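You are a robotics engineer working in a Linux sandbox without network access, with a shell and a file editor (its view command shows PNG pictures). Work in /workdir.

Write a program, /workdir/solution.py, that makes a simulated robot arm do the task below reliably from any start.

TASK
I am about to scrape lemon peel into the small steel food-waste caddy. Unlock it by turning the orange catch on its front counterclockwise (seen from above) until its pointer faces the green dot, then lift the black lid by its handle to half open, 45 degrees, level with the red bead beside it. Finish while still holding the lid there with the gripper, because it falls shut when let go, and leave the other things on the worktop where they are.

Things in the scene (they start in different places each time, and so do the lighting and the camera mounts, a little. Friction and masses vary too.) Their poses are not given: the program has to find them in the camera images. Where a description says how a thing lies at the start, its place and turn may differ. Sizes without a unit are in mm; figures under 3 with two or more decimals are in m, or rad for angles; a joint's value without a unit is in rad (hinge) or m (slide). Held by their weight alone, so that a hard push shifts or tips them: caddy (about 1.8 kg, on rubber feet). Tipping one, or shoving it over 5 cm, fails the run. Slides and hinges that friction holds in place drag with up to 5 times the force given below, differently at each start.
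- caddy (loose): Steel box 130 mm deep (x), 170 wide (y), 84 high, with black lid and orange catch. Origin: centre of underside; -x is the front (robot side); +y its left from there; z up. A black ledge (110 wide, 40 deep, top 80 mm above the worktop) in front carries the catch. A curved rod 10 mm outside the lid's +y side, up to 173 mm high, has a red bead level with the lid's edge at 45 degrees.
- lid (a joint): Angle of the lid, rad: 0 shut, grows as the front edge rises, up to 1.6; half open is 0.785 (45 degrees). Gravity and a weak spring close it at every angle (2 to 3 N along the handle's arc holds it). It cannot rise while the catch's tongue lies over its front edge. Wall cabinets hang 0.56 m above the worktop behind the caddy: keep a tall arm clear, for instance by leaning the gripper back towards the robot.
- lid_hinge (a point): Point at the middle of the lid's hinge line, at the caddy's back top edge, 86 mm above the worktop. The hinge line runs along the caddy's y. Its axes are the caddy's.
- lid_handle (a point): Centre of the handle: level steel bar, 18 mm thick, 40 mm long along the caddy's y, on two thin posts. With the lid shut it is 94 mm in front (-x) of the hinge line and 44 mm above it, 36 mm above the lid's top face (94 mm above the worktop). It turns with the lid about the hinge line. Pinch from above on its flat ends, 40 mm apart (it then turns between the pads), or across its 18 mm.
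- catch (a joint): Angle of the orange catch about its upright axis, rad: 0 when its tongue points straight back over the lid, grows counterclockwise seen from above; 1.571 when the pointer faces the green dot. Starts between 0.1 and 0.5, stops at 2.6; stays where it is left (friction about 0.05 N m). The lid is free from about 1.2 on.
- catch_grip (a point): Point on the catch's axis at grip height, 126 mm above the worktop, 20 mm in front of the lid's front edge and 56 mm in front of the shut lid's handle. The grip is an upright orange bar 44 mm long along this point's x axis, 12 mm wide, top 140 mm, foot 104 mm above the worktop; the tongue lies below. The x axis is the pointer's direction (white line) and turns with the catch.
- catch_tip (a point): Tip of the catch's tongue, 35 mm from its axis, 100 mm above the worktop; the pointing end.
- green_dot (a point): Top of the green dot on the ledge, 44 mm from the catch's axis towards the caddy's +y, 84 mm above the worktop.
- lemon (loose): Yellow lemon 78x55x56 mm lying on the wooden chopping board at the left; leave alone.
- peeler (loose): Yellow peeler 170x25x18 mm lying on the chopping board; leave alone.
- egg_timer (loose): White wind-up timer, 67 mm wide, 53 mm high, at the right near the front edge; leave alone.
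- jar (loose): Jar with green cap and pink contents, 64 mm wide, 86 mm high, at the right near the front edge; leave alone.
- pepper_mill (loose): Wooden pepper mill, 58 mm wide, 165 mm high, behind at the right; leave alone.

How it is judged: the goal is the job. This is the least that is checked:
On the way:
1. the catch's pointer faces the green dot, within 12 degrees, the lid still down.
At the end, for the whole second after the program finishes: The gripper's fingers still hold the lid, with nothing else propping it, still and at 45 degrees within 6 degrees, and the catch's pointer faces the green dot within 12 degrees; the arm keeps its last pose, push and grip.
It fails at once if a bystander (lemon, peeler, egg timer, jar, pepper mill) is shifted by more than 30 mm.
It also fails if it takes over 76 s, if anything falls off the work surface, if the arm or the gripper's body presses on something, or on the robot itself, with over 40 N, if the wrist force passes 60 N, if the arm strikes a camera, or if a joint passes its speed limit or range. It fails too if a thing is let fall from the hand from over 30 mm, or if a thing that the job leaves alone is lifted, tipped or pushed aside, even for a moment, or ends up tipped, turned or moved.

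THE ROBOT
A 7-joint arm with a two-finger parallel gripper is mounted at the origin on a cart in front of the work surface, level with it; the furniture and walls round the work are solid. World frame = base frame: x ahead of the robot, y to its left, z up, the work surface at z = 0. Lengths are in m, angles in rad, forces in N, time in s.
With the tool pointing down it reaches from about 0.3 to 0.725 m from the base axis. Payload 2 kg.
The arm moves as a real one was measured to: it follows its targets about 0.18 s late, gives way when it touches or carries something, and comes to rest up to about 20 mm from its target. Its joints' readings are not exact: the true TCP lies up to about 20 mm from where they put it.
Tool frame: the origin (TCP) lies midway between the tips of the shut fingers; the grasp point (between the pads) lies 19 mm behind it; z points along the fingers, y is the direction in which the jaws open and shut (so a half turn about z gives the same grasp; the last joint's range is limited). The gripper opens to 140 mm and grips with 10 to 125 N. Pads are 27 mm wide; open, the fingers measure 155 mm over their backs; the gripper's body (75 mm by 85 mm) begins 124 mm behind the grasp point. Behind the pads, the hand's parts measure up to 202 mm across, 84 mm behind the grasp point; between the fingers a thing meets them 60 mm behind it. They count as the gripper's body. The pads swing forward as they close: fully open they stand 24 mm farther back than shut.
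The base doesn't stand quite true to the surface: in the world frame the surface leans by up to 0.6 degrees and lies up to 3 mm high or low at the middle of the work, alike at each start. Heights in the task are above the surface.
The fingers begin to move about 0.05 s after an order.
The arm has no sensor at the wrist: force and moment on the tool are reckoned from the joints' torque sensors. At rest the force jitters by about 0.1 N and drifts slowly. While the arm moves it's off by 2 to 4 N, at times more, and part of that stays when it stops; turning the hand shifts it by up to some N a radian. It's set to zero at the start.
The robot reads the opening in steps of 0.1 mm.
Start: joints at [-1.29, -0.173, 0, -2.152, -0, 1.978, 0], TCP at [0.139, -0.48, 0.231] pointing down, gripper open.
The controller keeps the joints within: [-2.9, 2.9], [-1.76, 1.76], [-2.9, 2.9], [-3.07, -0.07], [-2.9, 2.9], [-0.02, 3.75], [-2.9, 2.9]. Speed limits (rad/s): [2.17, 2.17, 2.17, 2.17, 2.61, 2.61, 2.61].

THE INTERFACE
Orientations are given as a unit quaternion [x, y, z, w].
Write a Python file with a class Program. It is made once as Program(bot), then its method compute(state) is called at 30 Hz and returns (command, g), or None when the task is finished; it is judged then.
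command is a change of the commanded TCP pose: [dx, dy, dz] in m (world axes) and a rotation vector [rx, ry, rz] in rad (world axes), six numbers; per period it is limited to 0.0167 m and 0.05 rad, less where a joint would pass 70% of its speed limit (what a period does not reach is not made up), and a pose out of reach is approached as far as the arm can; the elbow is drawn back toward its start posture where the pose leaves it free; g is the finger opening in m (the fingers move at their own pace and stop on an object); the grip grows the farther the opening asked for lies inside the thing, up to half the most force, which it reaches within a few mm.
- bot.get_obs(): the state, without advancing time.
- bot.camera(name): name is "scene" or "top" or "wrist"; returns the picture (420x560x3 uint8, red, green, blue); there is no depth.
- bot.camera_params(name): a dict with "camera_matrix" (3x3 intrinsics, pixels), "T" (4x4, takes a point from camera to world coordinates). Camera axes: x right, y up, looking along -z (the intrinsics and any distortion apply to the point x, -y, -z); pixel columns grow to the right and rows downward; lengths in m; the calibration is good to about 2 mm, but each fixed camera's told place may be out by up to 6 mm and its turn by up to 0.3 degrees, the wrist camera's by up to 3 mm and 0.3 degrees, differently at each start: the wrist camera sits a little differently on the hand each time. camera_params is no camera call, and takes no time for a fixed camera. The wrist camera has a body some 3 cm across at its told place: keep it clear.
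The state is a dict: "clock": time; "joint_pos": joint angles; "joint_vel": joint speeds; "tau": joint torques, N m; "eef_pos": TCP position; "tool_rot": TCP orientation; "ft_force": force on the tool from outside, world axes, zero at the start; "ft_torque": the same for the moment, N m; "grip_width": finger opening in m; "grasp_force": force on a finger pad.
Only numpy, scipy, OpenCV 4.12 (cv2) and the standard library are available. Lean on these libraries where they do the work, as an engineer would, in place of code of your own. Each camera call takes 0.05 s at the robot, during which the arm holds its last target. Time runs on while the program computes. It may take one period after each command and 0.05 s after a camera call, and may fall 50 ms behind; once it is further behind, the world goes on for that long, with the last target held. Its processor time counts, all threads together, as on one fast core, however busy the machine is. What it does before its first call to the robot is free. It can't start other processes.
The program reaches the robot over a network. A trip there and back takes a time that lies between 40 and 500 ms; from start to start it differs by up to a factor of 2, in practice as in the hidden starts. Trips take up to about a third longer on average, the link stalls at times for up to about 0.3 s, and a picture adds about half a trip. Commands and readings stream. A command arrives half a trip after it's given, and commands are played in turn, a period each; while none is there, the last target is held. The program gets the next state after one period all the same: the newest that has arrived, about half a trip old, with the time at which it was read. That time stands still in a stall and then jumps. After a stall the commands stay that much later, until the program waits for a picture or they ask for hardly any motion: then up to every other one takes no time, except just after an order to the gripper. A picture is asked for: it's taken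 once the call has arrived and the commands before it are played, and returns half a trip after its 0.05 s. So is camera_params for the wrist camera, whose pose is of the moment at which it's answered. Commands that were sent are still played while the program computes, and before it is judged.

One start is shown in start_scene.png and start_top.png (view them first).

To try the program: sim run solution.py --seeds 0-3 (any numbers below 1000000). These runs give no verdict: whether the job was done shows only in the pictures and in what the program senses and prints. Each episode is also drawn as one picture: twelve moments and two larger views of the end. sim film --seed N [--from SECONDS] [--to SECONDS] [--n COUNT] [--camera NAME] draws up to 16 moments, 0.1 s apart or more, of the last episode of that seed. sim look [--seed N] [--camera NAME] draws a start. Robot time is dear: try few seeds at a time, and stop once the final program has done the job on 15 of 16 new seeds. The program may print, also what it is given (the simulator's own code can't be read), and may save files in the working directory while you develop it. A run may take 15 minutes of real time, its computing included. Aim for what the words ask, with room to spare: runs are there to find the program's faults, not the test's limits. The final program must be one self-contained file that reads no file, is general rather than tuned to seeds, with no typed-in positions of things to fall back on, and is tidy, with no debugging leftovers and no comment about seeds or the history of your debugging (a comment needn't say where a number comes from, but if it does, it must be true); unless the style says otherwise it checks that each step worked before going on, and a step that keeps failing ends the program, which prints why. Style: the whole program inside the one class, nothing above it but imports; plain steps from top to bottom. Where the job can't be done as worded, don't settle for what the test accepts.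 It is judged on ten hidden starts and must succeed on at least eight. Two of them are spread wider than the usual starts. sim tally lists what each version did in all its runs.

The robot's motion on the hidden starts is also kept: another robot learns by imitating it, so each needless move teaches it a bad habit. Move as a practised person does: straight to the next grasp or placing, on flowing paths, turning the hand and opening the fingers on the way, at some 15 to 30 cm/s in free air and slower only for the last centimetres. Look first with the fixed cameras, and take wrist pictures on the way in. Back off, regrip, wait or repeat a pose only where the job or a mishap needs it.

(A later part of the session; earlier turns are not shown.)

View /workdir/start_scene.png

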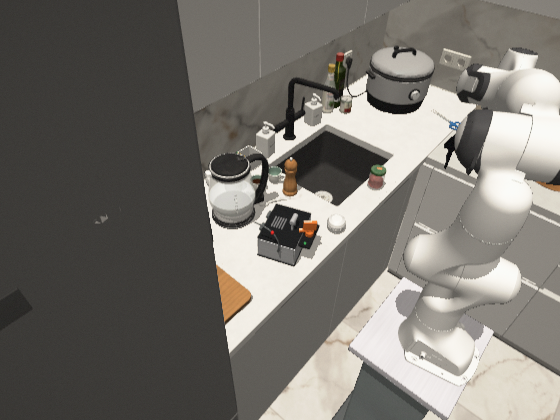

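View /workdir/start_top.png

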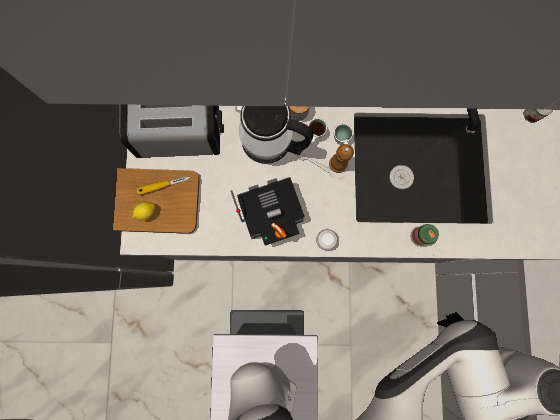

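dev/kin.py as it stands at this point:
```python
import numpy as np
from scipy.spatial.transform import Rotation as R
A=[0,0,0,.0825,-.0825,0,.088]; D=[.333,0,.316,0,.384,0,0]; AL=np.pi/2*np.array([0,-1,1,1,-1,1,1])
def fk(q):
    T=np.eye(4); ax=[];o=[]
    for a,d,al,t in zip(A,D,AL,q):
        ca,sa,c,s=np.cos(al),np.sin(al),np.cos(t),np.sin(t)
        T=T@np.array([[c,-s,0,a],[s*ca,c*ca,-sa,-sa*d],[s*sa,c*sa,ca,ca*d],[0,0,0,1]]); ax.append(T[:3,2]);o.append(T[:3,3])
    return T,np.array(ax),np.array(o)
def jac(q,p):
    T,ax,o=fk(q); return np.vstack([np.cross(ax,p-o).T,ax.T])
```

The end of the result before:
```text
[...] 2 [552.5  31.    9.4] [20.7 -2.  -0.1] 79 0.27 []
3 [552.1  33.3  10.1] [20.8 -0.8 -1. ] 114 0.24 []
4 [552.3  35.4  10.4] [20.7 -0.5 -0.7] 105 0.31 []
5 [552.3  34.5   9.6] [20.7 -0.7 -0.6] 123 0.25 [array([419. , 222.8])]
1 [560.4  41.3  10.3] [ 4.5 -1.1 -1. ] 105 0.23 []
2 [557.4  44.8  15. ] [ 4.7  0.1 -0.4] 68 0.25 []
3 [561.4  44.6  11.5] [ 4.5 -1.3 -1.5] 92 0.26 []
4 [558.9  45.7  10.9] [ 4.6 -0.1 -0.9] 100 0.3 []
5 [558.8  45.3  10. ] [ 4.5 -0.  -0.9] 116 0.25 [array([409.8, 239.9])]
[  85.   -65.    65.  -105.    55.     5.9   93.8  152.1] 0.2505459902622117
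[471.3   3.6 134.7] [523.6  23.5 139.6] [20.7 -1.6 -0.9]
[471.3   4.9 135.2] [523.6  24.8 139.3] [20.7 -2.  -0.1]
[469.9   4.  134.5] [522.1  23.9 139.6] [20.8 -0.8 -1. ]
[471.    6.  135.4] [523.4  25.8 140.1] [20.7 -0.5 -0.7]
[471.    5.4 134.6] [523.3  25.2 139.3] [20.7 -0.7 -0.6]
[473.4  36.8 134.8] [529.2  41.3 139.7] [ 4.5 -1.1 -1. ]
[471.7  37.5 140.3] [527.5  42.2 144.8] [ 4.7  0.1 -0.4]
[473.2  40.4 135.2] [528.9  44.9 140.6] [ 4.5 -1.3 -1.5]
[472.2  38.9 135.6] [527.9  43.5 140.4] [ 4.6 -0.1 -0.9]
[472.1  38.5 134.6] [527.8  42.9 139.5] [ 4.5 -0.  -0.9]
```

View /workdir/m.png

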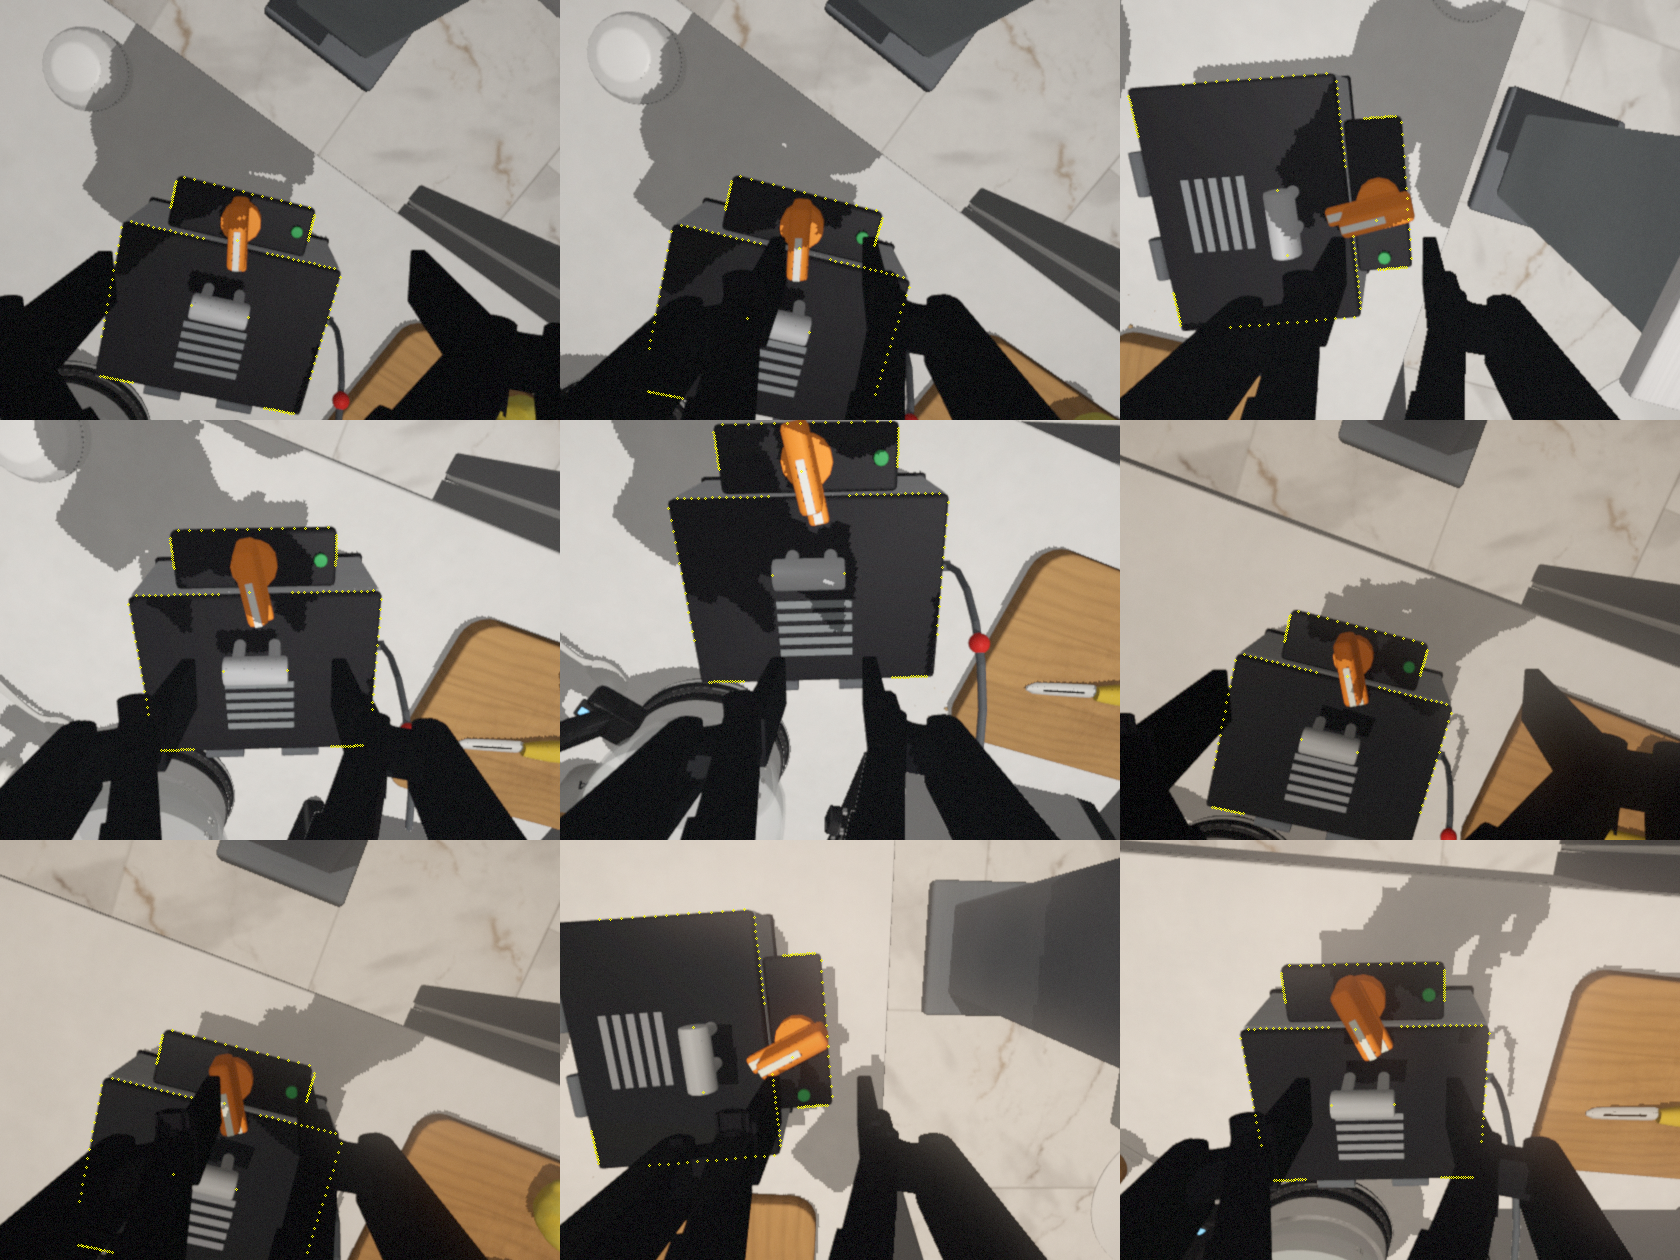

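```bash
cd /workdir; cat > dev/t8.py <<'E'
import cv2,numpy as np,glob,pickle,sys
sys.path.insert(0,'dev'); from kin import *
np.set_printoptions(precision=2, suppress=True, linewidth=190)
Kq=np.diag([40,30,50,25,35,25,10.]); 
for kx in (400,750):
  Kx=np.diag([kx]*3+[15]*3); print(kx)
  for f in sorted(glob.glob('dev/p1_*.pkl')):
    log,pics=pickle.load(open(f,'rb'))
    for i in (102,127,180,258,330,402,480):
        st,p,q,g=log[i]
        e=np.r_[p-st['eef_pos'],(R.from_quat(q)*R.from_quat(st['tool_rot']).inv()).as_rotvec()]
        J=jac(st['joint_pos'],st['eef_pos']); eq=np.linalg.pinv(J)@e
        print(i,Kq@eq+J.T@Kx@e, np.sign(np.round(st['joint_pos']-log[i-25][0]['joint_pos'],3)))
E
python3 dev/t8.py
```

```text
400
102 [-0.32 -0.71 -0.17  2.65 -1.06  1.73 -0.43] [ 1.  1. -1.  1. -1.  1. -1.]
127 [-0.36 -0.46  0.05  2.44 -0.93  1.73 -0.02] [ 1.  1. -1.  0. -1.  0.  0.]
180 [-0.66 -0.49 -0.05  0.66 -0.94  1.4   0.48] [ 1.  1. -1. -1. -1.  1.  1.]
258 [-0.14 -0.5   0.1   0.81 -1.12  1.47 -0.33] [ 1.  0.  0.  0. -1.  0. -1.]
330 [-0.83 -1.85 -0.23  0.47  0.55  1.33  0.99] [-1. -1.  1. -1.  1.  1.  1.]
402 [-0.93 -1.09 -0.29  2.74 -0.52  1.81  0.99] [ 1.  1. -1.  1. -1.  0.  1.]
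480 [-0.88 -1.57 -0.22 -0.11 -0.56 -0.63  0.99] [ 1. -1. -1.  0. -1.  0.  1.]
102 [-0.4  -0.57 -0.24  2.57 -0.9   1.61 -0.33] [ 1.  1.  1.  1. -1.  1. -1.]
127 [-0.46 -0.31  0.06  2.33 -0.72  1.65  0.21] [ 1.  1. -1.  0. -1.  0.  0.]
180 [-0.64 -0.33 -0.07  0.55 -0.79  1.26  0.46] [ 1.  1. -1. -1. -1.  1.  1.]
258 [-0.18 -0.32  0.09  0.68 -1.16  1.34 -0.33] [ 1.  0. -1.  0. -1.  0. -1.]
330 [-1.73 -1.82 -0.51  0.4  -0.5   1.23  0.95] [-1. -1.  1. -1. -1.  1.  1.]
402 [-0.81 -1.07 -0.17  2.71 -0.49  1.57  0.99] [ 1.  1. -1.  1. -1.  0.  1.]
480 [-1.03 -1.53 -0.34 -0.06 -0.52 -0.99  0.99] [ 1. -1. -1.  0. -1.  0.  1.]
750
102 [-0.83 -1.51 -0.7   4.42 -1.28  2.91 -0.43] [ 1.  1. -1.  1. -1.  1. -1.]
127 [-0.7  -1.09 -0.29  4.07 -1.06  2.87 -0.02] [ 1.  1. -1.  0. -1.  0.  0.]
180 [-1.01 -0.59 -0.36  1.22 -1.12  1.89  0.48] [ 1.  1. -1. -1. -1.  1.  1.]
258 [-0.52 -0.64 -0.24  1.48 -1.32  2.01 -0.33] [ 1.  0.  0.  0. -1.  0. -1.]
330 [-0.85 -2.49 -0.28  1.15  0.56  1.55  0.99] [-1. -1.  1. -1.  1.  1.  1.]
402 [-1.16 -2.15 -0.53  4.7  -0.51  2.93  0.99] [ 1.  1. -1.  1. -1.  0.  1.]
480 [-1.04 -2.39 -0.38  0.03 -0.61 -0.88  0.99] [ 1. -1. -1.  0. -1.  0.  1.]
102 [-0.88 -1.33 -0.75  4.27 -1.09  2.75 -0.33] [ 1.  1.  1.  1. -1.  1. -1.]
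127 [-0.71 -0.88 -0.2   3.88 -0.8   2.76  0.21] [ 1.  1. -1.  0. -1.  0.  0.]
180 [-0.96 -0.37 -0.35  1.01 -0.95  1.71  0.46] [ 1.  1. -1. -1. -1.  1.  1.]
258 [-0.59 -0.37 -0.28  1.23 -1.38  1.84 -0.33] [ 1.  0. -1.  0. -1.  0. -1.]
330 [-2.38 -2.44 -1.09  0.99 -0.7   1.44  0.95] [-1. -1.  1. -1. -1.  1.  1.]
402 [-0.92 -2.11 -0.29  4.61 -0.52  2.64  0.99] [ 1.  1. -1.  1. -1.  0.  1.]
480 [-1.3  -2.38 -0.6   0.05 -0.6  -1.29  0.99] [ 1. -1. -1.  0. -1.  0.  1.]
```

```bash
cd /workdir; cat > solution.py <<'E'
import itertools
from collections import deque

import cv2
import numpy as np
from scipy.interpolate import PchipInterpolator
from scipy.ndimage import map_coordinates
from scipy.optimize import least_squares
from scipy.spatial.transform import Rotation


class Program:
    """Turn the caddy's catch to the green dot, lift its lid to 45 degrees and hold it there.

    A hand pose is [x, y, z, yaw, lean, opening]; lean tips the hand back towards its camera.
    The caddy's pose is [x, y, z, roll, pitch, yaw, lid angle].
    """

    RATE = 30
    TRIES = 3

    # The caddy, in its own frame.
    HINGE = np.array([0.065, 0.0, 0.086])
    HANDLE = np.array([-0.029, 0.0, 0.130])
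    CATCH = np.array([-0.085, 0.0, 0.126])
    DOT = np.array([-0.085, 0.044, 0.084])
    BEAD = np.array([0.005, 0.095, 0.151])
    CATCH_WIDTH, HANDLE_WIDTH = 0.012, 0.040
    UNLOCKED, HALF_OPEN = np.pi / 2, np.pi / 4

    # Edges in mm, each with its dark side on the right as the wrist camera sees it.
    LID_EDGES = [[(-60, 85, 92), (30, 85, 92)], [(30, -85, 92), (-60, -85, 92)],
                 [(-65, -80, 88), (-65, -25, 88)], [(-65, 25, 88), (-65, 80, 88)]]
    LEDGE_EDGES = [[(-105, -50, 74), (-105, 50, 74)],
                   [(-101, 55, 78), (-80, 55, 78)], [(-80, -55, 78), (-101, -55, 78)]]
    OPEN_FINGER_EDGES = [[(-11, 70, -25), (11, 70, -25)], [(-14, 75, -25), (-14, 71, -25)],
                         [(11, -70, -25), (-11, -70, -25)], [(-14, -71, -25), (-14, -75, -25)]]

    # Colours as (hue, hue tolerance, least saturation) on OpenCV's scales.
    GREEN, RED, ORANGE = (67, 15, 70), (0, 4, 120), (16, 11, 100)

    # The hand.
    WIDE, ROUND_CATCH, ROUND_HANDLE = 0.140, 0.040, 0.070
    SQUEEZE = 0.002
    PAD_DEPTH = 0.019
    LEAN = 0.22
    HOVER = 0.185
    CLEAR = 0.162
    CATCH_TIPS = 0.113

    # Joint friction stops the arm short, so targets lead by [outward, leftward, upward].
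    LEAD_DOWN = np.array([0.004, -0.001, -0.001])
    LEAD_LIFT = np.array([0.008, 0.0, 0.008])
    LEAD_TURN = 0.03

    def __init__(self, bot):
        self.bot = bot
        self.recent = deque(maxlen=5)
        self.steps = self.job()

    def compute(self, state):
        self.state = state
        if not self.recent or state["clock"] > self.recent[-1]["clock"]:
            self.recent.append(state)
        return next(self.steps, None)

    # ------------------------------------------------------------------ the job

    def job(self):
        self.target = self.hand()
        self.raised = None
        try:
            self.find_caddy()
            self.calibrate_wrist_camera()
        except RuntimeError as mishap:
            print(f"Stopped: {mishap}.")
            return
        for tries_left in reversed(range(self.TRIES)):
            try:
                yield from self.look_from_above()
                if not self.unlocked():
                    yield from self.grasp_catch()
                    yield from self.turn_catch()
                yield from self.grasp_handle()
                yield from self.lift_lid()
                print(f"Done: catch at {np.degrees(self.catch):.0f} degrees, "
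                      f"lid held at {np.degrees(self.caddy[6]):.0f} degrees.")
                return
            except RuntimeError as mishap:
                print(f"{'Trying again' if tries_left else 'Stopped'}: {mishap}.")
                yield from self.back_off()

    def find_caddy(self):
        """Rough pose from a fixed camera: the green, red and orange spots that match the caddy."""
        marks = np.array([self.DOT, self.BEAD, self.CATCH])
        model = marks[:, :2] @ [1, 1j]
        for name in ("top", "scene", "top"):
            picture, params = self.bot.camera(name), self.bot.camera_params(name)
            spots = [self.spots(picture, self.GREEN, 3, 30), self.spots(picture, self.RED, 3, 30),
                     self.spots(picture, self.ORANGE, 30, 300)]
            places = [self.at_height(found, mark[2], params["camera_matrix"], params["T"])
                      for found, mark in zip(spots, marks)]
            fits = []
            for seen in itertools.product(*places):
                seen = np.array(seen)[:, :2] @ [1, 1j]
                yaw = np.angle(np.vdot(model - model.mean(), seen - seen.mean()))
                origins = seen - model * np.exp(1j * yaw)
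                fits.append((origins.std(), origins.mean().real, origins.mean().imag, yaw))
            misfit, x, y, yaw = min(fits, default=(np.inf, 0, 0, 0))
            if misfit < 0.008:
                self.caddy = np.array([x, y, 0, 0, 0, yaw, 0])
                return
        raise RuntimeError("the fixed cameras do not show the caddy")

    def calibrate_wrist_camera(self):
        """Correct the camera's told place on the hand by where it sees the open fingertips."""
        params = self.bot.camera_params("wrist")
        self.lens = params["camera_matrix"]
        self.mount = np.linalg.inv(self.tool_frame(self.state)) @ params["T"]
        edges = self.along(self.OPEN_FINGER_EDGES)
        shift, matched = self.fit_edges(self.bot.camera("wrist"), np.zeros(3), np.full(3, 0.003),
                                        lambda shift: self.project(edges + shift, self.mount))
        if matched > 0.7:
            self.mount[:3, 3] -= shift
        else:
            print("The fingertips are unclear: keeping the wrist camera's told place.")

    def look_from_above(self):
        goal = self.over_catch(self.HOVER, 0.3, self.WIDE)
        distance, turn = np.linalg.norm(goal[:3] - self.target[:3]), abs(goal[3] - self.target[3])
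        yield from self.move((max(distance / 0.22, turn / 0.9, 0.7), goal))
        yield from self.come_to_rest()
        self.look_at_shut_caddy()

    def grasp_catch(self):
        goal = self.over_catch(self.CATCH_TIPS, self.catch, self.ROUND_CATCH)
        above = self.over_catch(0.145, self.catch, self.ROUND_CATCH)
        yield from self.move((0.55, self.led(above, self.LEAD_DOWN)),
                             (0.5, self.led(goal, self.LEAD_DOWN)))
        yield from self.come_to_rest()
        yield from self.line_up(goal, "catch")
        yield from self.pinch(self.CATCH_WIDTH, "catch")

    def turn_catch(self):
        for _ in range(self.TRIES):
            turn = self.caddy[5] + self.UNLOCKED - self.hand()[3]
            if abs(turn) < np.radians(4):
                return
            goal = self.target.copy()
            goal[3] = self.caddy[5] + self.UNLOCKED + np.copysign(self.LEAD_TURN, turn)
            yield from self.move((max(abs(turn) / 0.9, 0.4), goal))
            yield from self.come_to_rest()
        raise RuntimeError("the catch does not turn")

    def grasp_handle(self):
        """Arch over from the catch to straddle the handle's flat ends, check, and pinch them."""
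        goal = self.led(self.at_handle(0.0), self.LEAD_DOWN)
        start = self.target.copy()
        self.target[5] = max(start[5], self.ROUND_CATCH)
        clear = max(start[2], self.caddy[2] + self.CLEAR)
        rising, above = start + 0.08 * (goal - start), start + 0.95 * (goal - start)
        rising[2], rising[5] = clear - 0.005, self.target[5]
        midway = (start + goal) / 2
        midway[2] = clear
        above[2] = self.caddy[2] + 0.145
        yield from self.move((0.6, rising), (0.5, midway), (0.6, above), (0.55, goal))
        yield from self.come_to_rest()
        self.look_at_shut_caddy()
        if not self.unlocked():
            raise RuntimeError(f"the catch stands at {np.degrees(self.catch):.0f} degrees")
        yield from self.line_up(self.at_handle(0.0), "handle")
        yield from self.pinch(self.HANDLE_WIDTH, "handle")

    def lift_lid(self):
        """Carry the handle round the hinge; it turns between the pads, so the hand need not."""
        self.shut = self.hand()
        self.raised = 0.0
        yield from self.swing_lid(self.HALF_OPEN)
        for _ in range(self.TRIES):
            self.check_grip(self.HANDLE_WIDTH, "handle")
            self.look_at_raised_lid()
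            short = self.HALF_OPEN - self.caddy[6]
            if abs(short) < np.radians(3):
                return
            yield from self.swing_lid(self.raised + short)
        raise RuntimeError(f"the lid stands at {np.degrees(self.caddy[6]):.0f} degrees")

    def back_off(self):
        """Set the lid down if it is held, let go, and rise clear of the caddy."""
        if self.raised is not None and self.state["grasp_force"] > 2:
            yield from self.swing_lid(0.0)
        self.raised = None
        self.target[5] = max(self.target[5], self.state["grip_width"] + 0.025)
        goal = self.target.copy()
        goal[2] = max(goal[2], self.caddy[2] + self.HOVER)
        yield from self.move((0.8, goal))

    def unlocked(self):
        return abs(self.catch - self.UNLOCKED) < np.radians(8)

    # ------------------------------------------------------------------ poses

    def on_caddy(self, points, caddy):
        return Rotation.from_euler("xyz", caddy[3:6]).apply(points) + caddy[:3]

    def with_lid(self, points, angle):
        return Rotation.from_euler("y", angle).apply(points - self.HINGE) + self.HINGE

    def over_catch(self, height, angle, opening):
        place = self.on_caddy([*self.CATCH[:2], height], self.caddy)
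        return np.array([*place, self.caddy[5] + angle, 0.0, opening])

    def at_handle(self, angle):
        pose = np.array([0, 0, 0, self.caddy[5], self.LEAN, self.ROUND_HANDLE])
        pose[:3] = (self.on_caddy(self.with_lid(self.HANDLE, angle), self.caddy)
                    + self.orientation(pose).apply([0, 0, self.PAD_DEPTH]))
        return pose

    def led(self, pose, lead):
        bearing = Rotation.from_euler("z", np.arctan2(pose[1], pose[0]))
        return np.r_[pose[:3] + bearing.apply(lead), pose[3:]]

    def orientation(self, pose):
        return Rotation.from_euler("ZYX", [pose[3], -pose[4], np.pi])

    def hand(self):
        yaw, pitch, _ = Rotation.from_quat(self.state["tool_rot"]).as_euler("ZYX")
        return np.array([*self.state["eef_pos"], yaw, -pitch, self.state["grip_width"]])

    def tool_frame(self, state):
        frame = np.eye(4)
        frame[:3, :3] = Rotation.from_quat(state["tool_rot"]).as_matrix()
        frame[:3, 3] = state["eef_pos"]
        return frame

    # ------------------------------------------------------------------ motion

    def command(self, pose):
        turn = (self.orientation(pose) * self.orientation(self.target).inv()).as_rotvec()
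        shift = pose[:3] - self.target[:3]
        self.target = pose.copy()
        return np.r_[shift, turn], float(pose[5])

    def move(self, *legs):
        """Flow from rest to rest through the poses of the legs, each (seconds, pose)."""
        seconds, poses = zip(*legs)
        times = np.cumsum([-1, 1, *seconds, 1])
        path = PchipInterpolator(times, [self.target, self.target, *poses, poses[-1]])
        for pose in path(np.linspace(0, times[-2], round(times[-2] * self.RATE) + 1)[1:]):
            yield self.command(pose)

    def come_to_rest(self):
        """Wait until the readings, which come late, show the last motion dying away."""
        start = self.state["clock"]
        while self.state["clock"] < start + 2:
            yield self.command(self.target)
            old, new = self.recent[0], self.recent[-1]
            span = new["clock"] - old["clock"]
            speed = np.linalg.norm(new["eef_pos"] - old["eef_pos"]) / span
            spin = (Rotation.from_quat(new["tool_rot"])
                    * Rotation.from_quat(old["tool_rot"]).inv()).magnitude() / span
            if new["clock"] > start + 0.35 and speed < 0.02 and spin < 0.25:
                return

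    def line_up(self, goal, name):
        """Make sure that the open fingers stand round the thing; trim the target if they do not."""
        for _ in range(2 * self.TRIES):
            miss = goal[:3] - self.hand()[:3]
            along, across, deep = np.abs(self.orientation(goal).inv().apply(miss))
            if along < 0.005 and across < 0.004 and deep < 0.006:
                return
            if deep > 0.015:
                break
            yield from self.move((0.4, self.target + np.r_[miss, 0, 0, 0]))
            yield from self.come_to_rest()
        raise RuntimeError(f"the fingers do not get round the {name}")

    def pinch(self, width, name):
        self.target[5] = width - self.SQUEEZE
        start = self.state["clock"]
        while self.state["clock"] < start + 1.5 and not self.gripping(width):
            yield self.command(self.target)
        self.check_grip(width, name)

    def gripping(self, width):
        return self.state["grasp_force"] > 4 and abs(self.state["grip_width"] - width) < 0.003

    def check_grip(self, width, name):
        if not self.gripping(width):
            raise RuntimeError(f"the fingers do not hold the {name}")

    def swing_lid(self, angle):
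        """Move the held handle along its arc, from the lid angle last asked for to this one."""
        seconds = 0.5 + 1.2 * abs(angle - self.raised)
        legs = []
        for share in np.linspace(0, 1, 7)[1:]:
            now = self.raised + (angle - self.raised) * (1 - np.cos(np.pi * share)) / 2
            pose = self.target.copy()
            pose[:3] = self.shut[:3] + self.at_handle(now)[:3] - self.at_handle(0.0)[:3]
            legs.append((seconds / 6, self.led(pose, self.LEAD_LIFT if angle else self.LEAD_DOWN)))
        self.raised = angle
        yield from self.move(*legs)
        yield from self.come_to_rest()

    # ------------------------------------------------------------------ vision

    def wrist_picture(self):
        picture = self.bot.camera("wrist")
        self.state = self.bot.get_obs()
        return picture, self.tool_frame(self.state) @ self.mount

    def look_at_shut_caddy(self):
        """Refine the caddy's pose, in the arm's own readings, and measure the catch's angle."""
        edges = self.along(self.LID_EDGES + self.LEDGE_EDGES)
        spread = np.array([0.02, 0.02, 0.02, 0.01, 0.01, 0.1, 1e-6])
        for _ in range(self.TRIES):
            picture, view = self.wrist_picture()
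            guess = np.r_[self.caddy[:3], 0, 0, self.caddy[5], 0]
            dot = self.on_caddy(self.DOT, guess)
            places = self.at_height(self.spots(picture, self.GREEN, 40, 500), dot[2], self.lens, view)
            guess[:3] += min(places - dot, key=np.linalg.norm, default=0)
            caddy, matched = self.fit_edges(
                picture, guess, spread, lambda caddy: self.project(self.on_caddy(edges, caddy), view))
            if matched > 0.6:
                self.caddy = caddy
                self.catch = self.catch_angle(picture, view)
                return
        raise RuntimeError("the wrist camera does not show the caddy")

    def look_at_raised_lid(self):
        picture, view = self.wrist_picture()
        self.caddy[6] = self.HALF_OPEN

    def catch_angle(self, picture, view):
        """The angle at which the outline of the catch's grip and tongue covers most orange."""
        orange = cv2.morphologyEx(self.mask(picture, self.ORANGE), cv2.MORPH_CLOSE,
                                  np.ones((11, 11), np.uint8))
        grip = list(itertools.product((-0.022, 0.022), (-0.006, 0.006), (-0.022, 0.014)))
        tongue = list(itertools.product((0.0, 0.035), (-0.006, 0.006), (-0.029, -0.023)))
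        angles, covered = np.arange(-0.2, 2.7, 0.025), []
        for angle in angles:
            corners = Rotation.from_euler("z", angle).apply(grip + tongue) + self.CATCH
            pixels = np.round(16 * self.project(self.on_caddy(corners, self.caddy), view))
            outline = np.zeros_like(orange)
            for part in pixels.astype(np.int32).reshape(2, 8, 2):
                cv2.fillConvexPoly(outline, cv2.convexHull(part), 255, shift=4)
            covered.append(cv2.mean(orange, outline)[0] / 255)
        if max(covered) < 0.6:
            raise RuntimeError("the wrist camera does not show the catch")
        return angles[np.argmax(cv2.GaussianBlur(np.array(covered), (1, 7), 0))]

    def fit_edges(self, picture, guess, spread, pixels_of):
        """Fit a model to dark-to-bright edges; returns its values and the share of points matched.

        pixels_of(values) gives the pixels of the model's points, laid out as along() does.
        """
        grey = cv2.GaussianBlur(picture.astype(np.float32).mean(axis=2), (0, 0), 0.8)
        values = guess
        for reach in (12, 6, 2):
            points, ahead = np.split(pixels_of(values), 2)
            normals = (ahead - points)[:, ::-1] * [1, -1]
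            normals /= np.linalg.norm(normals, axis=1, keepdims=True)
            offsets = np.arange(-reach - 1, reach + 1.1, 0.25)
            probes = points[:, None] + offsets[:, None] * normals[:, None]
            profiles = map_coordinates(grey, [probes[..., 1], probes[..., 0]], order=1, cval=np.nan)
            rises = np.nan_to_num(profiles[:, 8:] - profiles[:, :-8])
            found = points + offsets[rises.argmax(axis=1) + 4, None] * normals
            clear = rises.max(axis=1) > 8

            def misfit(values):
                gaps = np.sum((pixels_of(values)[:len(found)] - found) * normals, axis=1)
                return np.r_[gaps[clear], (values - guess) / spread]

            fit = least_squares(misfit, values, loss="cauchy", f_scale=reach / 3, x_scale=spread,
                                ftol=1e-4)
            values = fit.x
        return values, np.sum(np.abs(fit.fun[:clear.sum()]) < 1) / len(found)

    def along(self, edges):
        """Points spread along the edges, then the same points a little further along."""
        starts, ends = np.array(edges).transpose(1, 0, 2) / 1000
        shares = np.linspace(0, 1, 12)[:, None, None]
        return np.array([starts + (shares + step) * (ends - starts) for step in (0, 0.01)]).reshape(-1, 3)

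    def mask(self, picture, colour):
        hue, tolerance, least_saturation = colour
        hues, saturations, values = cv2.split(cv2.cvtColor(picture, cv2.COLOR_RGB2HSV))
        near = np.abs((hues.astype(np.int16) - hue + 90) % 180 - 90) <= tolerance
        return 255 * (near & (saturations >= least_saturation) & (values >= 50)).astype(np.uint8)

    def spots(self, picture, colour, least_area, most_area):
        _, _, stats, centres = cv2.connectedComponentsWithStats(self.mask(picture, colour))
        areas = stats[:, cv2.CC_STAT_AREA]
        return centres[(areas >= least_area) & (areas <= most_area)]

    def project(self, points, view):
        rays = (points - view[:3, 3]) @ view[:3, :3] * [1, -1, -1] @ self.lens.T
        return rays[..., :2] / rays[..., 2:]

    def at_height(self, pixels, height, lens, view):
        rays = np.c_[pixels, np.ones(len(pixels))] @ np.linalg.inv(lens).T * [1, -1, -1] @ view[:3, :3].T
        return view[:3, 3] + rays * (height - view[2, 3]) / rays[:, 2:]
E
cat > dev/wrap.py <<'E'

import pickle, time
np.set_printoptions(precision=1, suppress=True, linewidth=190)
Base = Program
class Program(Base):
    def __init__(s, bot):
        s.log=[]; s.pics=[]; super().__init__(bot)
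    def compute(s, st):
        out=super().compute(st)
        s.log.append((st,s.target.copy()))
        if out is None:
            extra={n:(s.bot.camera(n),s.bot.camera_params(n)) for n in ('scene','top')}
            name='/workdir/dev/r_%d.pkl'%int(time.time()*1000); print(name)
            pickle.dump(dict(log=s.log,pics=s.pics,mount=s.mount,lens=s.lens,caddy=s.caddy,extra=extra,fin=s.bot.get_obs(),shut=getattr(s,'shut',None)),open(name,'wb'))
        return out
    def say(s,*a): print('%.2f'%s.state['clock'],*a)
    def polar(s,v):
        p=s.state['eef_pos']; return Rotation.from_euler('z',-np.arctan2(p[1],p[0])).apply(v)*1000
    def wrist_picture(s):
        p,v=super().wrist_picture(); s.pics.append((p,v,s.caddy.copy(),s.state)); return p,v
    def fit_edges(s,*a):
        t=time.process_time(); v,m=super().fit_edges(*a); s.say('fit',v[:3]*1000,np.degrees(v[3:]),'m %.2f cpu %.3f'%(m,time.process_time()-t)); return v,m
    def catch_angle(s,*a):
        t=time.process_time(); v=super().catch_angle(*a); s.say('catch %.1f cpu %.3f'%(np.degrees(v),time.process_time()-t)); return v
    def find_caddy(s):
        super().find_caddy(); s.say('top',s.caddy[:3]*1000,np.degrees(s.caddy[3:]))
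    def come_to_rest(s):
        t=s.state['clock']; yield from super().come_to_rest()
        e=s.target-s.hand(); s.say('rest after %.2f lead'%(s.state['clock']-t),s.polar(e[:3]),np.degrees(e[3:5]),'F',s.state['ft_force'])
    def line_up(s,goal,name):
        s.say('miss',name,s.orientation(goal).inv().apply(goal[:3]-s.hand()[:3])*1000,s.polar(goal[:3]-s.hand()[:3])); yield from super().line_up(goal,name)
    def check_grip(s,w,n):
        s.say('grip',n,'%.1f mm %.1f N'%(s.state['grip_width']*1000,s.state['grasp_force'])); super().check_grip(w,n)
E
cat solution.py dev/wrap.py > dev/d.py; sim run dev/d.py --seeds 0-1
```

```text
seed 0: ran (17.72 s, 0.06 s of it while the program computed)
  peaks (forces smoothed over 0.04 s; joint_speed as a share of its limit): {'wrist_N': 7.32, 'joint_speed': 0.54}
  printed:
    0.00 top [545.7  42.6   0. ] [ 0.   0.  20.1  0. ]
    0.00 fit [ 1.5 -0.5 -1.5] [] m 1.00 cpu 0.035
    4.14 rest after 0.53 lead [ 9.  -3.7  2.5] [1.3 0.2] F [-5.9 -2.6 -0.4]
    4.54 fit [551.2  30.6   8.3] [-1.  -0.  20.9  0. ] m 0.86 cpu 0.060
    4.54 catch 10.0 cpu 0.096
    6.18 rest after 0.50 lead [ 4.2 -2.  -0.5] [-0.7  0.2] F [-4.7 -2.4 -1.7]
    6.18 miss catch [-0.3  1.  -0.5] [ 0.2 -1.   0.5]
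    6.62 grip catch 11.3 mm 25.0 N
    8.62 rest after 0.48 lead [ 5.  -3.4 -1. ] [ 1.8 -1.1] F [-7.1 -6.8  3.8]
    11.46 rest after 0.57 lead [4.6 2.8 1.2] [-2.6  1.1] F [-6.3 -3.  -2.5]
    11.93 fit [550.7  34.3   7. ] [-1.  -0.1 21.   0. ] m 0.74 cpu 0.036
    11.93 catch 90.2 cpu 0.068
    11.93 miss handle [ 2.  -6.5 -0.2] [-0.3  6.8  0.7]
    12.77 rest after 0.43 lead [3.7 0.7 1.6] [-2.5  1. ] F [-4.3 -2.  -2. ]
    13.18 grip handle 41.5 mm 6.1 N
    15.09 rest after 0.46 lead [18.   5.5 11.8] [-1.6  1.1] F [-10.4  -5.8  -2.5]
    15.09 grip handle 39.1 mm 27.4 N
    Done: catch at 90 degrees, lid held at 45 degrees.
    /workdir/dev/r_1799217386671.pkl
seed 1: ran (16.88 s)
  peaks (forces smoothed over 0.04 s; joint_speed as a share of its limit): {'wrist_N': 9.43, 'joint_speed': 0.58}
  printed:
    0.00 top [542.5  60.2   0. ] [0.  0.  3.9 0. ]
    0.00 fit [ 1.2  2.2 -0.9] [] m 0.98 cpu 0.036
    4.29 rest after 0.52 lead [ 8.8 -3.3  2.2] [1.1 0.4] F [ 0.3  5.1 -0.9]
    4.74 fit [557.   44.3   9.2] [-0.4 -0.1  4.7  0. ] m 0.80 cpu 0.040
    4.74 catch 21.5 cpu 0.060
    6.33 rest after 0.53 lead [ 3.9 -2.3 -0.5] [0.6 0.6] F [-1.5  5.7 -0.2]
    6.33 miss catch [-0.6  1.2 -0.5] [-0.1 -1.3  0.5]
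    6.78 grip catch 13.5 mm 5.4 N
    8.60 rest after 0.49 lead [ 4.6 -4.4 -1. ] [ 2.  -0.8] F [-9.5  5.7  7.1]
    11.44 rest after 0.58 lead [ 4.2 -0.8  1.2] [-2.3  1.1] F [1.5 3.  0.4]
    11.86 fit [556.   47.3   7.6] [-0.5 -0.1  4.7  0. ] m 0.76 cpu 0.036
    11.86 catch 91.7 cpu 0.056
    11.86 miss handle [-0.6 -3.7 -0.7] [-0.7  3.7  0.5]
    12.31 grip handle 39.2 mm 23.1 N
    14.21 rest after 0.47 lead [19.   1.3 11.7] [-1.7  1.3] F [-4.1  3.9 -1.1]
    14.21 grip handle 38.9 mm 26.8 N
    Done: catch at 92 degrees, lid held at 45 degrees.
    /workdir/dev/r_1799217389757.pkl
seed 0 drawn, picture: /workdir/pics/film_6_0.png
seed 1 drawn, picture: /workdir/pics/film_6_1.png
2 run
```

View /workdir/pics/film_6_0.png

```bash
cd /workdir; cat > dev/t9.py <<'E'
import cv2,numpy as np,glob,pickle,sys
sys.path.insert(0,'.'); from solution import Program
from scipy.spatial.transform import Rotation as R
np.set_printoptions(precision=1, suppress=True, linewidth=190)
n=int(sys.argv[1]); ims=[]
for f in sorted(glob.glob('dev/r_*.pkl'))[-n:]:
    d=pickle.load(open(f,'rb')); ims+=[p[0][...,::-1] for p in d['pics'][:2]+d['pics'][-1:]]
cv2.imwrite('m.png',np.vstack([np.hstack(ims[i*3:i*3+3]) for i in range(n)]))
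if len(sys.argv)>2:
  d=pickle.load(open(sorted(glob.glob('dev/r_*.pkl'))[-int(sys.argv[2])],'rb')); P=Program(None); c=d['caddy']; Rc=R.from_euler('xyz',c[3:6])
  for i,(st,t) in enumerate(d['log']):
    P.state=st;h=P.hand()
    if i%4==0 and i>95: print(i,'%.2f'%st['clock'],Rc.inv().apply(t[:3]-c[:3])*1000,np.degrees(t[3:5]-[c[5],0]),'|',Rc.inv().apply(h[:3]-c[:3])*1000,np.degrees(h[3:5]-[c[5],0]),'%.1f %.0f'%(h[5]*1000,st['grasp_force']),Rc.inv().apply(st['ft_force']))
E
python3 dev/t9.py 2 1
```

View /workdir/m.png

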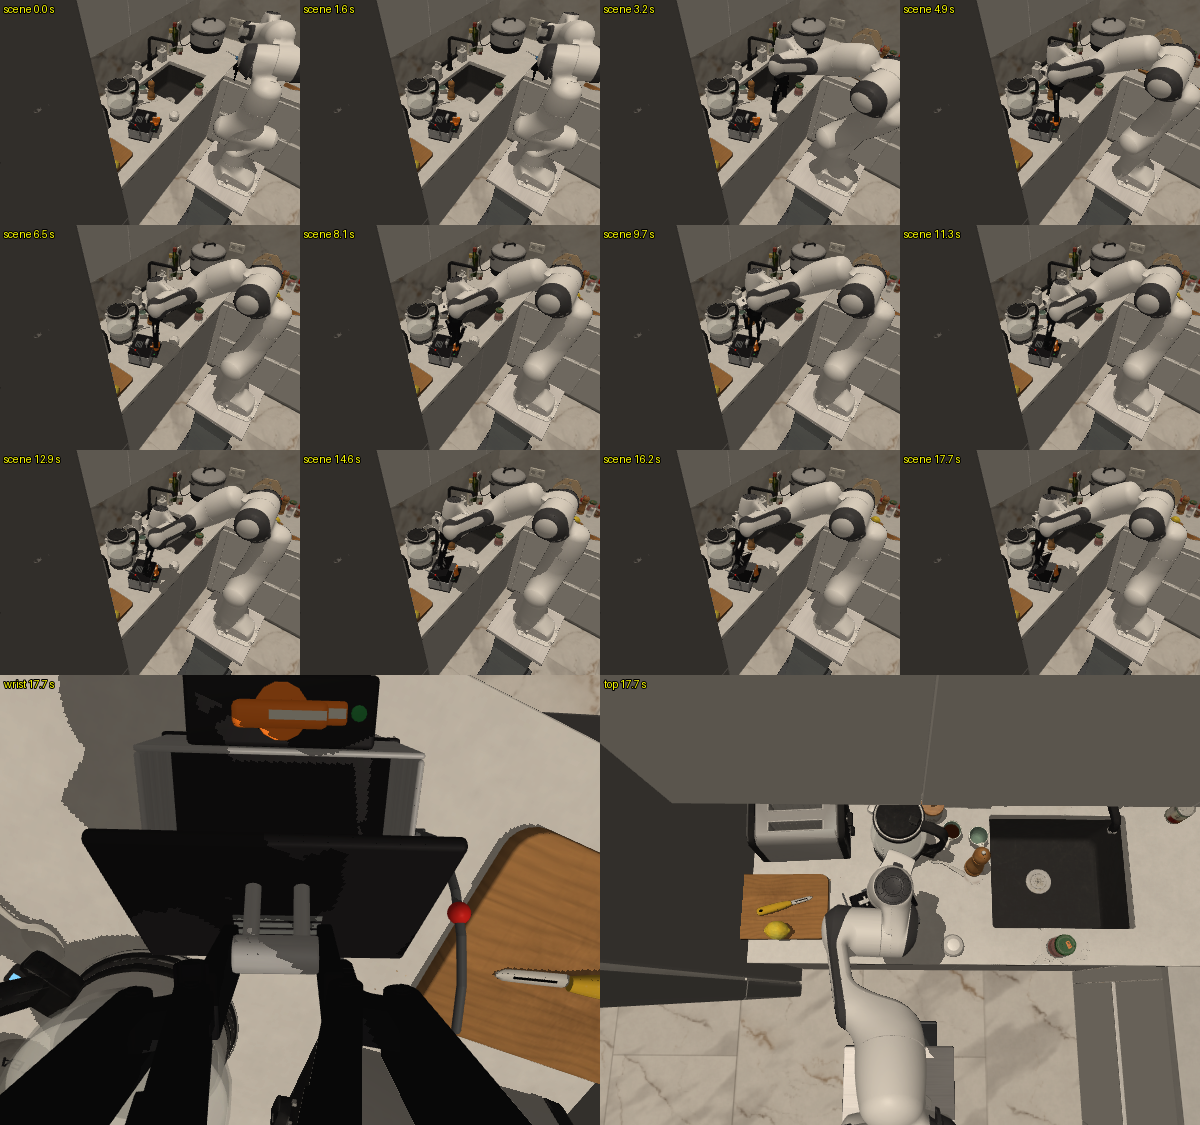

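```text
96 4.13 [-97.1  13.7 177.7] [16.4  0. ] | [-108.6   13.9  176.6] [14.6 -0.3] 139.9 0 [ 1.7  4.9 -1.3]
100 4.27 [-97.1  13.7 177.7] [16.4  0. ] | [-106.2   16.7  175.6] [15.3 -0.4] 139.9 0 [ 0.9  4.8 -1. ]
104 4.82 [-94.7  11.2 174.6] [17.1  0. ] | [-105.5   15.2  176.8] [15.9 -0.3] 139.9 0 [ 0.2  4.9 -1.2]
108 4.96 [-89.3   5.4 166.7] [18.8  0. ] | [-105.6   15.4  176.7] [16.  -0.3] 139.9 0 [ 0.1  4.5 -1. ]
112 5.11 [-83.6  -0.6 156.7] [20.5  0. ] | [-105.6   15.4  176.6] [16.  -0.3] 135.4 0 [ 0.2  4.6 -0.7]
116 5.24 [-80.4  -4.  147.1] [21.4  0. ] | [-104.7   13.9  176. ] [16.1 -0.3] 111.1 0 [0.2 6.  0. ]
120 5.38 [-80.3  -4.2 137.8] [21.5  0. ] | [-101.2    9.9  172.3] [17.  -0.1] 82.0 0 [0.4 5.6 1.4]
124 5.51 [-80.3  -4.2 126.7] [21.5  0. ] | [-96.3   4.1 164.5] [18.4 -0. ] 49.5 0 [0.4 4.8 1.1]
128 5.64 [-80.3  -4.2 117.4] [21.5  0. ] | [-91.6  -1.5 153.9] [19.6 -0.1] 40.0 0 [-0.5  4.3  0.5]
132 5.78 [-80.3  -4.1 113.5] [21.5  0. ] | [-88.5  -3.7 143.5] [20.  -0.2] 40.0 0 [0.7 3.8 1.2]
136 5.89 [-80.3  -4.1 113.5] [21.5  0. ] | [-85.9  -3.2 135.7] [20.3 -0.3] 40.0 0 [0.3 4.7 0.6]
140 6.04 [-80.3  -4.1 113.5] [21.5  0. ] | [-83.7  -2.  125.2] [20.6 -0.3] 40.0 0 [0.7 4.5 0.9]
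144 6.17 [-80.3  -4.1 113.5] [21.5  0. ] | [-83.9  -1.8 117.3] [20.8 -0.4] 40.0 0 [-0.2  4.9 -0.3]
148 6.30 [-80.3  -4.1 113.5] [21.5  0. ] | [-84.2  -1.8 114.2] [20.9 -0.6] 40.0 0 [-0.9  5.7 -0.3]
152 6.43 [-80.3  -4.1 113.5] [21.5  0. ] | [-84.1  -1.9 114.1] [20.9 -0.5] 40.0 0 [-1.2  5.9  0.1]
156 6.58 [-80.3  -4.1 113.5] [21.5  0. ] | [-84.   -1.8 114.2] [21.  -0.5] 40.0 0 [-0.7  5.8  0.1]
160 6.71 [-80.3  -4.1 113.5] [21.5  0. ] | [-84.   -1.8 114.3] [21.  -0.5] 30.1 0 [-0.8  5.9  0.2]
164 6.84 [-80.3  -4.1 113.5] [22.6  0. ] | [-84.1  -1.  114.6] [21.3 -0.5] 11.0 27 [-3.1  7.2  3.6]
168 6.97 [-80.3  -4.1 113.5] [27.2  0. ] | [-84.1  -1.  114.6] [21.4 -0.5] 11.0 27 [-1.9  7.3  2.3]
172 7.11 [-80.3  -4.1 113.5] [34.5  0. ] | [-84.1  -1.  114.6] [21.4 -0.5] 11.0 27 [-1.2  7.2  1.5]
176 7.23 [-80.3  -4.1 113.5] [43.7  0. ] | [-84.2  -1.  114.6] [21.5 -0.5] 11.0 27 [-0.7  7.   0.9]
180 7.36 [-80.3  -4.1 113.5] [54.  0.] | [-84.2  -1.  114.7] [23.1 -0.6] 11.0 26 [-0.2  6.   0.2]
184 7.51 [-80.3  -4.1 113.5] [64.4  0. ] | [-84.3  -0.9 114.7] [28.8 -0.5] 11.0 27 [-0.7  6.6  0.2]
188 7.62 [-80.3  -4.1 113.5] [74.3  0. ] | [-84.4  -0.8 114.7] [34.9 -0.3] 11.0 27 [-0.2  7.  -0.6]
192 7.78 [-80.3  -4.1 113.5] [82.6  0. ] | [-84.5  -0.7 114.7] [45.9 -0.1] 11.0 28 [-0.2  6.6  2.8]
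196 7.91 [-80.3  -4.1 113.5] [88.7  0. ] | [-84.6  -0.6 114.6] [56.1  0.1] 11.0 28 [-3.2  6.2  2.3]
200 8.04 [-80.3  -4.1 113.5] [91.6  0. ] | [-84.7  -0.3 114.6] [66.2  0.3] 11.0 28 [-3.7  5.7  4.4]
204 8.16 [-80.3  -4.1 113.5] [91.7  0. ] | [-84.7  -0.1 114.6] [74.3  0.4] 11.0 28 [-4.   7.4  5. ]
208 8.28 [-80.3  -4.1 113.5] [91.7  0. ] | [-84.8   0.1 114.6] [81.6  0.6] 11.0 28 [-7.7  6.1  6.1]
212 8.43 [-80.3  -4.1 113.5] [91.7  0. ] | [-84.9   0.2 114.6] [87.5  0.8] 11.0 27 [-8.5  6.3  5.7]
216 8.57 [-80.3  -4.1 113.5] [91.7  0. ] | [-84.9   0.2 114.6] [89.5  0.8] 11.0 27 [-8.9  6.1  7.2]
220 8.71 [-80.   -4.2 118.8] [91.3  0.1] | [-84.9   0.2 114.6] [90.1  0.8] 11.0 27 [-9.2  6.1  7.4]
224 8.84 [-79.2  -4.3 131. ] [90.1  0.2] | [-84.9   0.2 114.6] [90.3  0.8] 11.0 27 [-9.2  6.4  7.5]
228 8.97 [-78.   -4.4 145.2] [88.2  0.5] | [-85.2   0.2 114.2] [90.4  0.7] 21.0 0 [-2.9  5.9  0. ]
232 9.11 [-76.4  -4.5 156. ] [85.8  0.8] | [-85.3  -1.1 114. ] [90.4  0.8] 40.0 0 [-2.5  5.   0.3]
236 9.24 [-74.   -4.5 159.7] [82.2  1.3] | [-82.7  -2.5 116.2] [90.2  0.8] 40.0 0 [-2.2  5.8 -0.4]
240 9.38 [-68.1  -4.5 161.6] [73.2  2.5] | [-78.   -4.2 124.7] [89.8  0.8] 40.0 0 [-2.4  5.3 -0.9]
244 9.50 [-60.1  -4.5 163. ] [61.1  4.2] | [-75.3  -5.7 137.3] [88.4  0.8] 40.0 0 [-0.8  4.3  0.3]
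248 9.64 [-52.2  -4.5 163.6] [49.   5.9] | [-72.5  -6.7 149.4] [85.7  0.9] 40.0 0 [-1.5  5.5  1.1]
252 9.78 [-45.4  -4.5 163.1] [38.7  7.3] | [-69.3  -5.4 154.3] [79.7  1.7] 40.0 0 [-3.5  5.7  0.8]
256 9.91 [-38.   -4.4 160.4] [27.3  8.9] | [-66.9  -4.4 156.5] [70.2  2.9] 40.0 0 [-3.3  5.8 -0.7]
260 10.02 [-30.9  -4.4 156.2] [16.5 10.3] | [-64.4  -4.8 158. ] [61.4  3.9] 40.0 0 [-1.3  5.4 -0.3]
264 10.18 [-25.5  -4.3 151.1] [ 8.2 11.5] | [-54.3  -6.5 161.1] [48.6  5.4] 43.7 0 [1.7 4.7 0.8]
268 10.31 [-22.9  -4.3 145.7] [ 4.3 12. ] | [-43.1  -7.6 161.9] [37.7  6.9] 51.3 0 [0.9 5.1 0.6]
272 10.44 [-21.8  -4.2 136.9] [ 2.5 12.3] | [-33.5  -6.2 158.3] [26.5  8.4] 59.8 0 [1.2 4.7 1.9]
276 10.57 [-21.   -4.1 125.7] [ 1.2 12.4] | [-27.   -2.  152.8] [16.6  9.9] 65.8 0 [ 1.3  4.5 -0.3]
280 10.71 [-20.4  -4.1 116.1] [ 0.3 12.6] | [-24.4   0.3 147.4] [10.1 10.7] 67.6 0 [1.3 3.8 0.3]
284 10.83 [-20.2  -4.  112. ] [-0.  12.6] | [-24.1   0.6 142.8] [ 6.9 11.1] 68.7 0 [2.6 4.6 1.5]
288 10.97 [-20.2  -4.  112. ] [-0.  12.6] | [-24.2  -0.9 135.3] [ 4.6 11.6] 69.6 0 [2.  4.7 1.5]
292 11.09 [-20.2  -4.  112. ] [-0.  12.6] | [-24.3  -2.1 126.4] [ 3.4 11.7] 69.8 0 [1.5 4.9 0.3]
296 11.23 [-20.2  -4.  112. ] [-0.  12.6] | [-24.5  -3.  116.1] [ 2.6 11.7] 70.0 0 [0.5 2.5 0.1]
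300 11.37 [-20.2  -4.  112. ] [-0.  12.6] | [-24.4  -3.2 111.4] [ 2.3 11.5] 70.0 0 [2.  3.  0.2]
304 11.92 [-20.2  -4.  112. ] [-0.  12.6] | [-24.2  -3.6 110.9] [ 2.2 11.5] 70.0 0 [1.7 2.7 0.3]
308 12.07 [-20.2  -4.  112. ] [-0.  12.6] | [-24.2  -3.6 110.9] [ 2.2 11.5] 70.0 0 [1.8 2.5 0.3]
312 12.21 [-20.2  -4.  112. ] [-0.  12.6] | [-24.1  -3.6 110.9] [ 2.2 11.5] 60.0 0 [1.9 2.6 0.2]
316 12.32 [-19.3  -3.6 113.6] [-0.  12.6] | [-23.9  -1.7 111.2] [ 2.4 11.6] 39.1 25 [0.2 4.6 4.4]
320 12.46 [-14.7  -1.9 121.8] [-0.  12.6] | [-23.8  -1.7 111.3] [ 2.2 11.6] 39.1 27 [-0.2  3.1  4.2]
324 12.60 [-10.6  -1.6 128.9] [-0.  12.6] | [-23.8  -1.7 111.3] [ 2.2 11.6] 39.1 27 [-0.2  3.3  4.2]
328 12.73 [ -5.9  -1.6 136. ] [-0.  12.6] | [-23.8  -1.6 111.3] [ 2.2 11.6] 39.1 27 [-0.2  3.   4.2]
332 12.88 [  0.9  -1.6 144.4] [-0.  12.6] | [-23.3  -1.6 111.9] [ 2.2 11.7] 39.1 27 [-3.5  2.5  2.1]
336 13.01 [  9.2  -1.6 152.7] [-0.  12.6] | [-22.9  -1.6 112.7] [ 2.2 11.6] 39.1 27 [-2.1  1.4 -1.1]
340 13.14 [ 18.5  -1.6 160. ] [-0.  12.6] | [-21.4  -1.7 115.9] [ 2.1 11.5] 38.9 27 [-1.2  2.2 -4.6]
344 13.28 [ 27.2  -1.6 165.6] [-0.  12.6] | [-17.8  -1.9 122.3] [ 1.9 11.4] 38.9 27 [-0.6  3.8 -4.6]
348 13.41 [ 35.2  -1.6 169.6] [-0.  12.6] | [-11.2  -2.1 131.9] [ 1.8 11.5] 38.9 27 [-1.1  2.7 -4. ]
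352 13.53 [ 39.9  -1.6 171.6] [-0.  12.6] | [ -4.3  -2.3 140. ] [ 1.8 11.6] 38.9 26 [-0.3  3.9 -4. ]
356 13.67 [ 42.6  -1.6 172.7] [-0.  12.6] | [  3.7  -2.6 147.6] [ 1.7 11.5] 38.9 27 [-1.8  3.5 -3.6]
360 13.80 [ 42.8  -1.6 172.7] [-0.  12.6] | [ 10.7  -2.7 153.1] [ 1.7 11.3] 38.9 27 [-2.   3.5 -4.4]
364 13.93 [ 42.8  -1.6 172.7] [-0.  12.6] | [ 16.5  -2.8 156.9] [ 1.7 11.3] 38.9 27 [-4.3  4.3 -4. ]
368 14.07 [ 42.8  -1.6 172.7] [-0.  12.6] | [ 21.3  -2.9 159.7] [ 1.7 11.3] 38.9 27 [-4.6  4.  -1.5]
372 14.21 [ 42.8  -1.6 172.7] [-0.  12.6] | [ 23.8  -2.9 161. ] [ 1.7 11.3] 38.9 27 [-3.8  4.2 -1.1]
```

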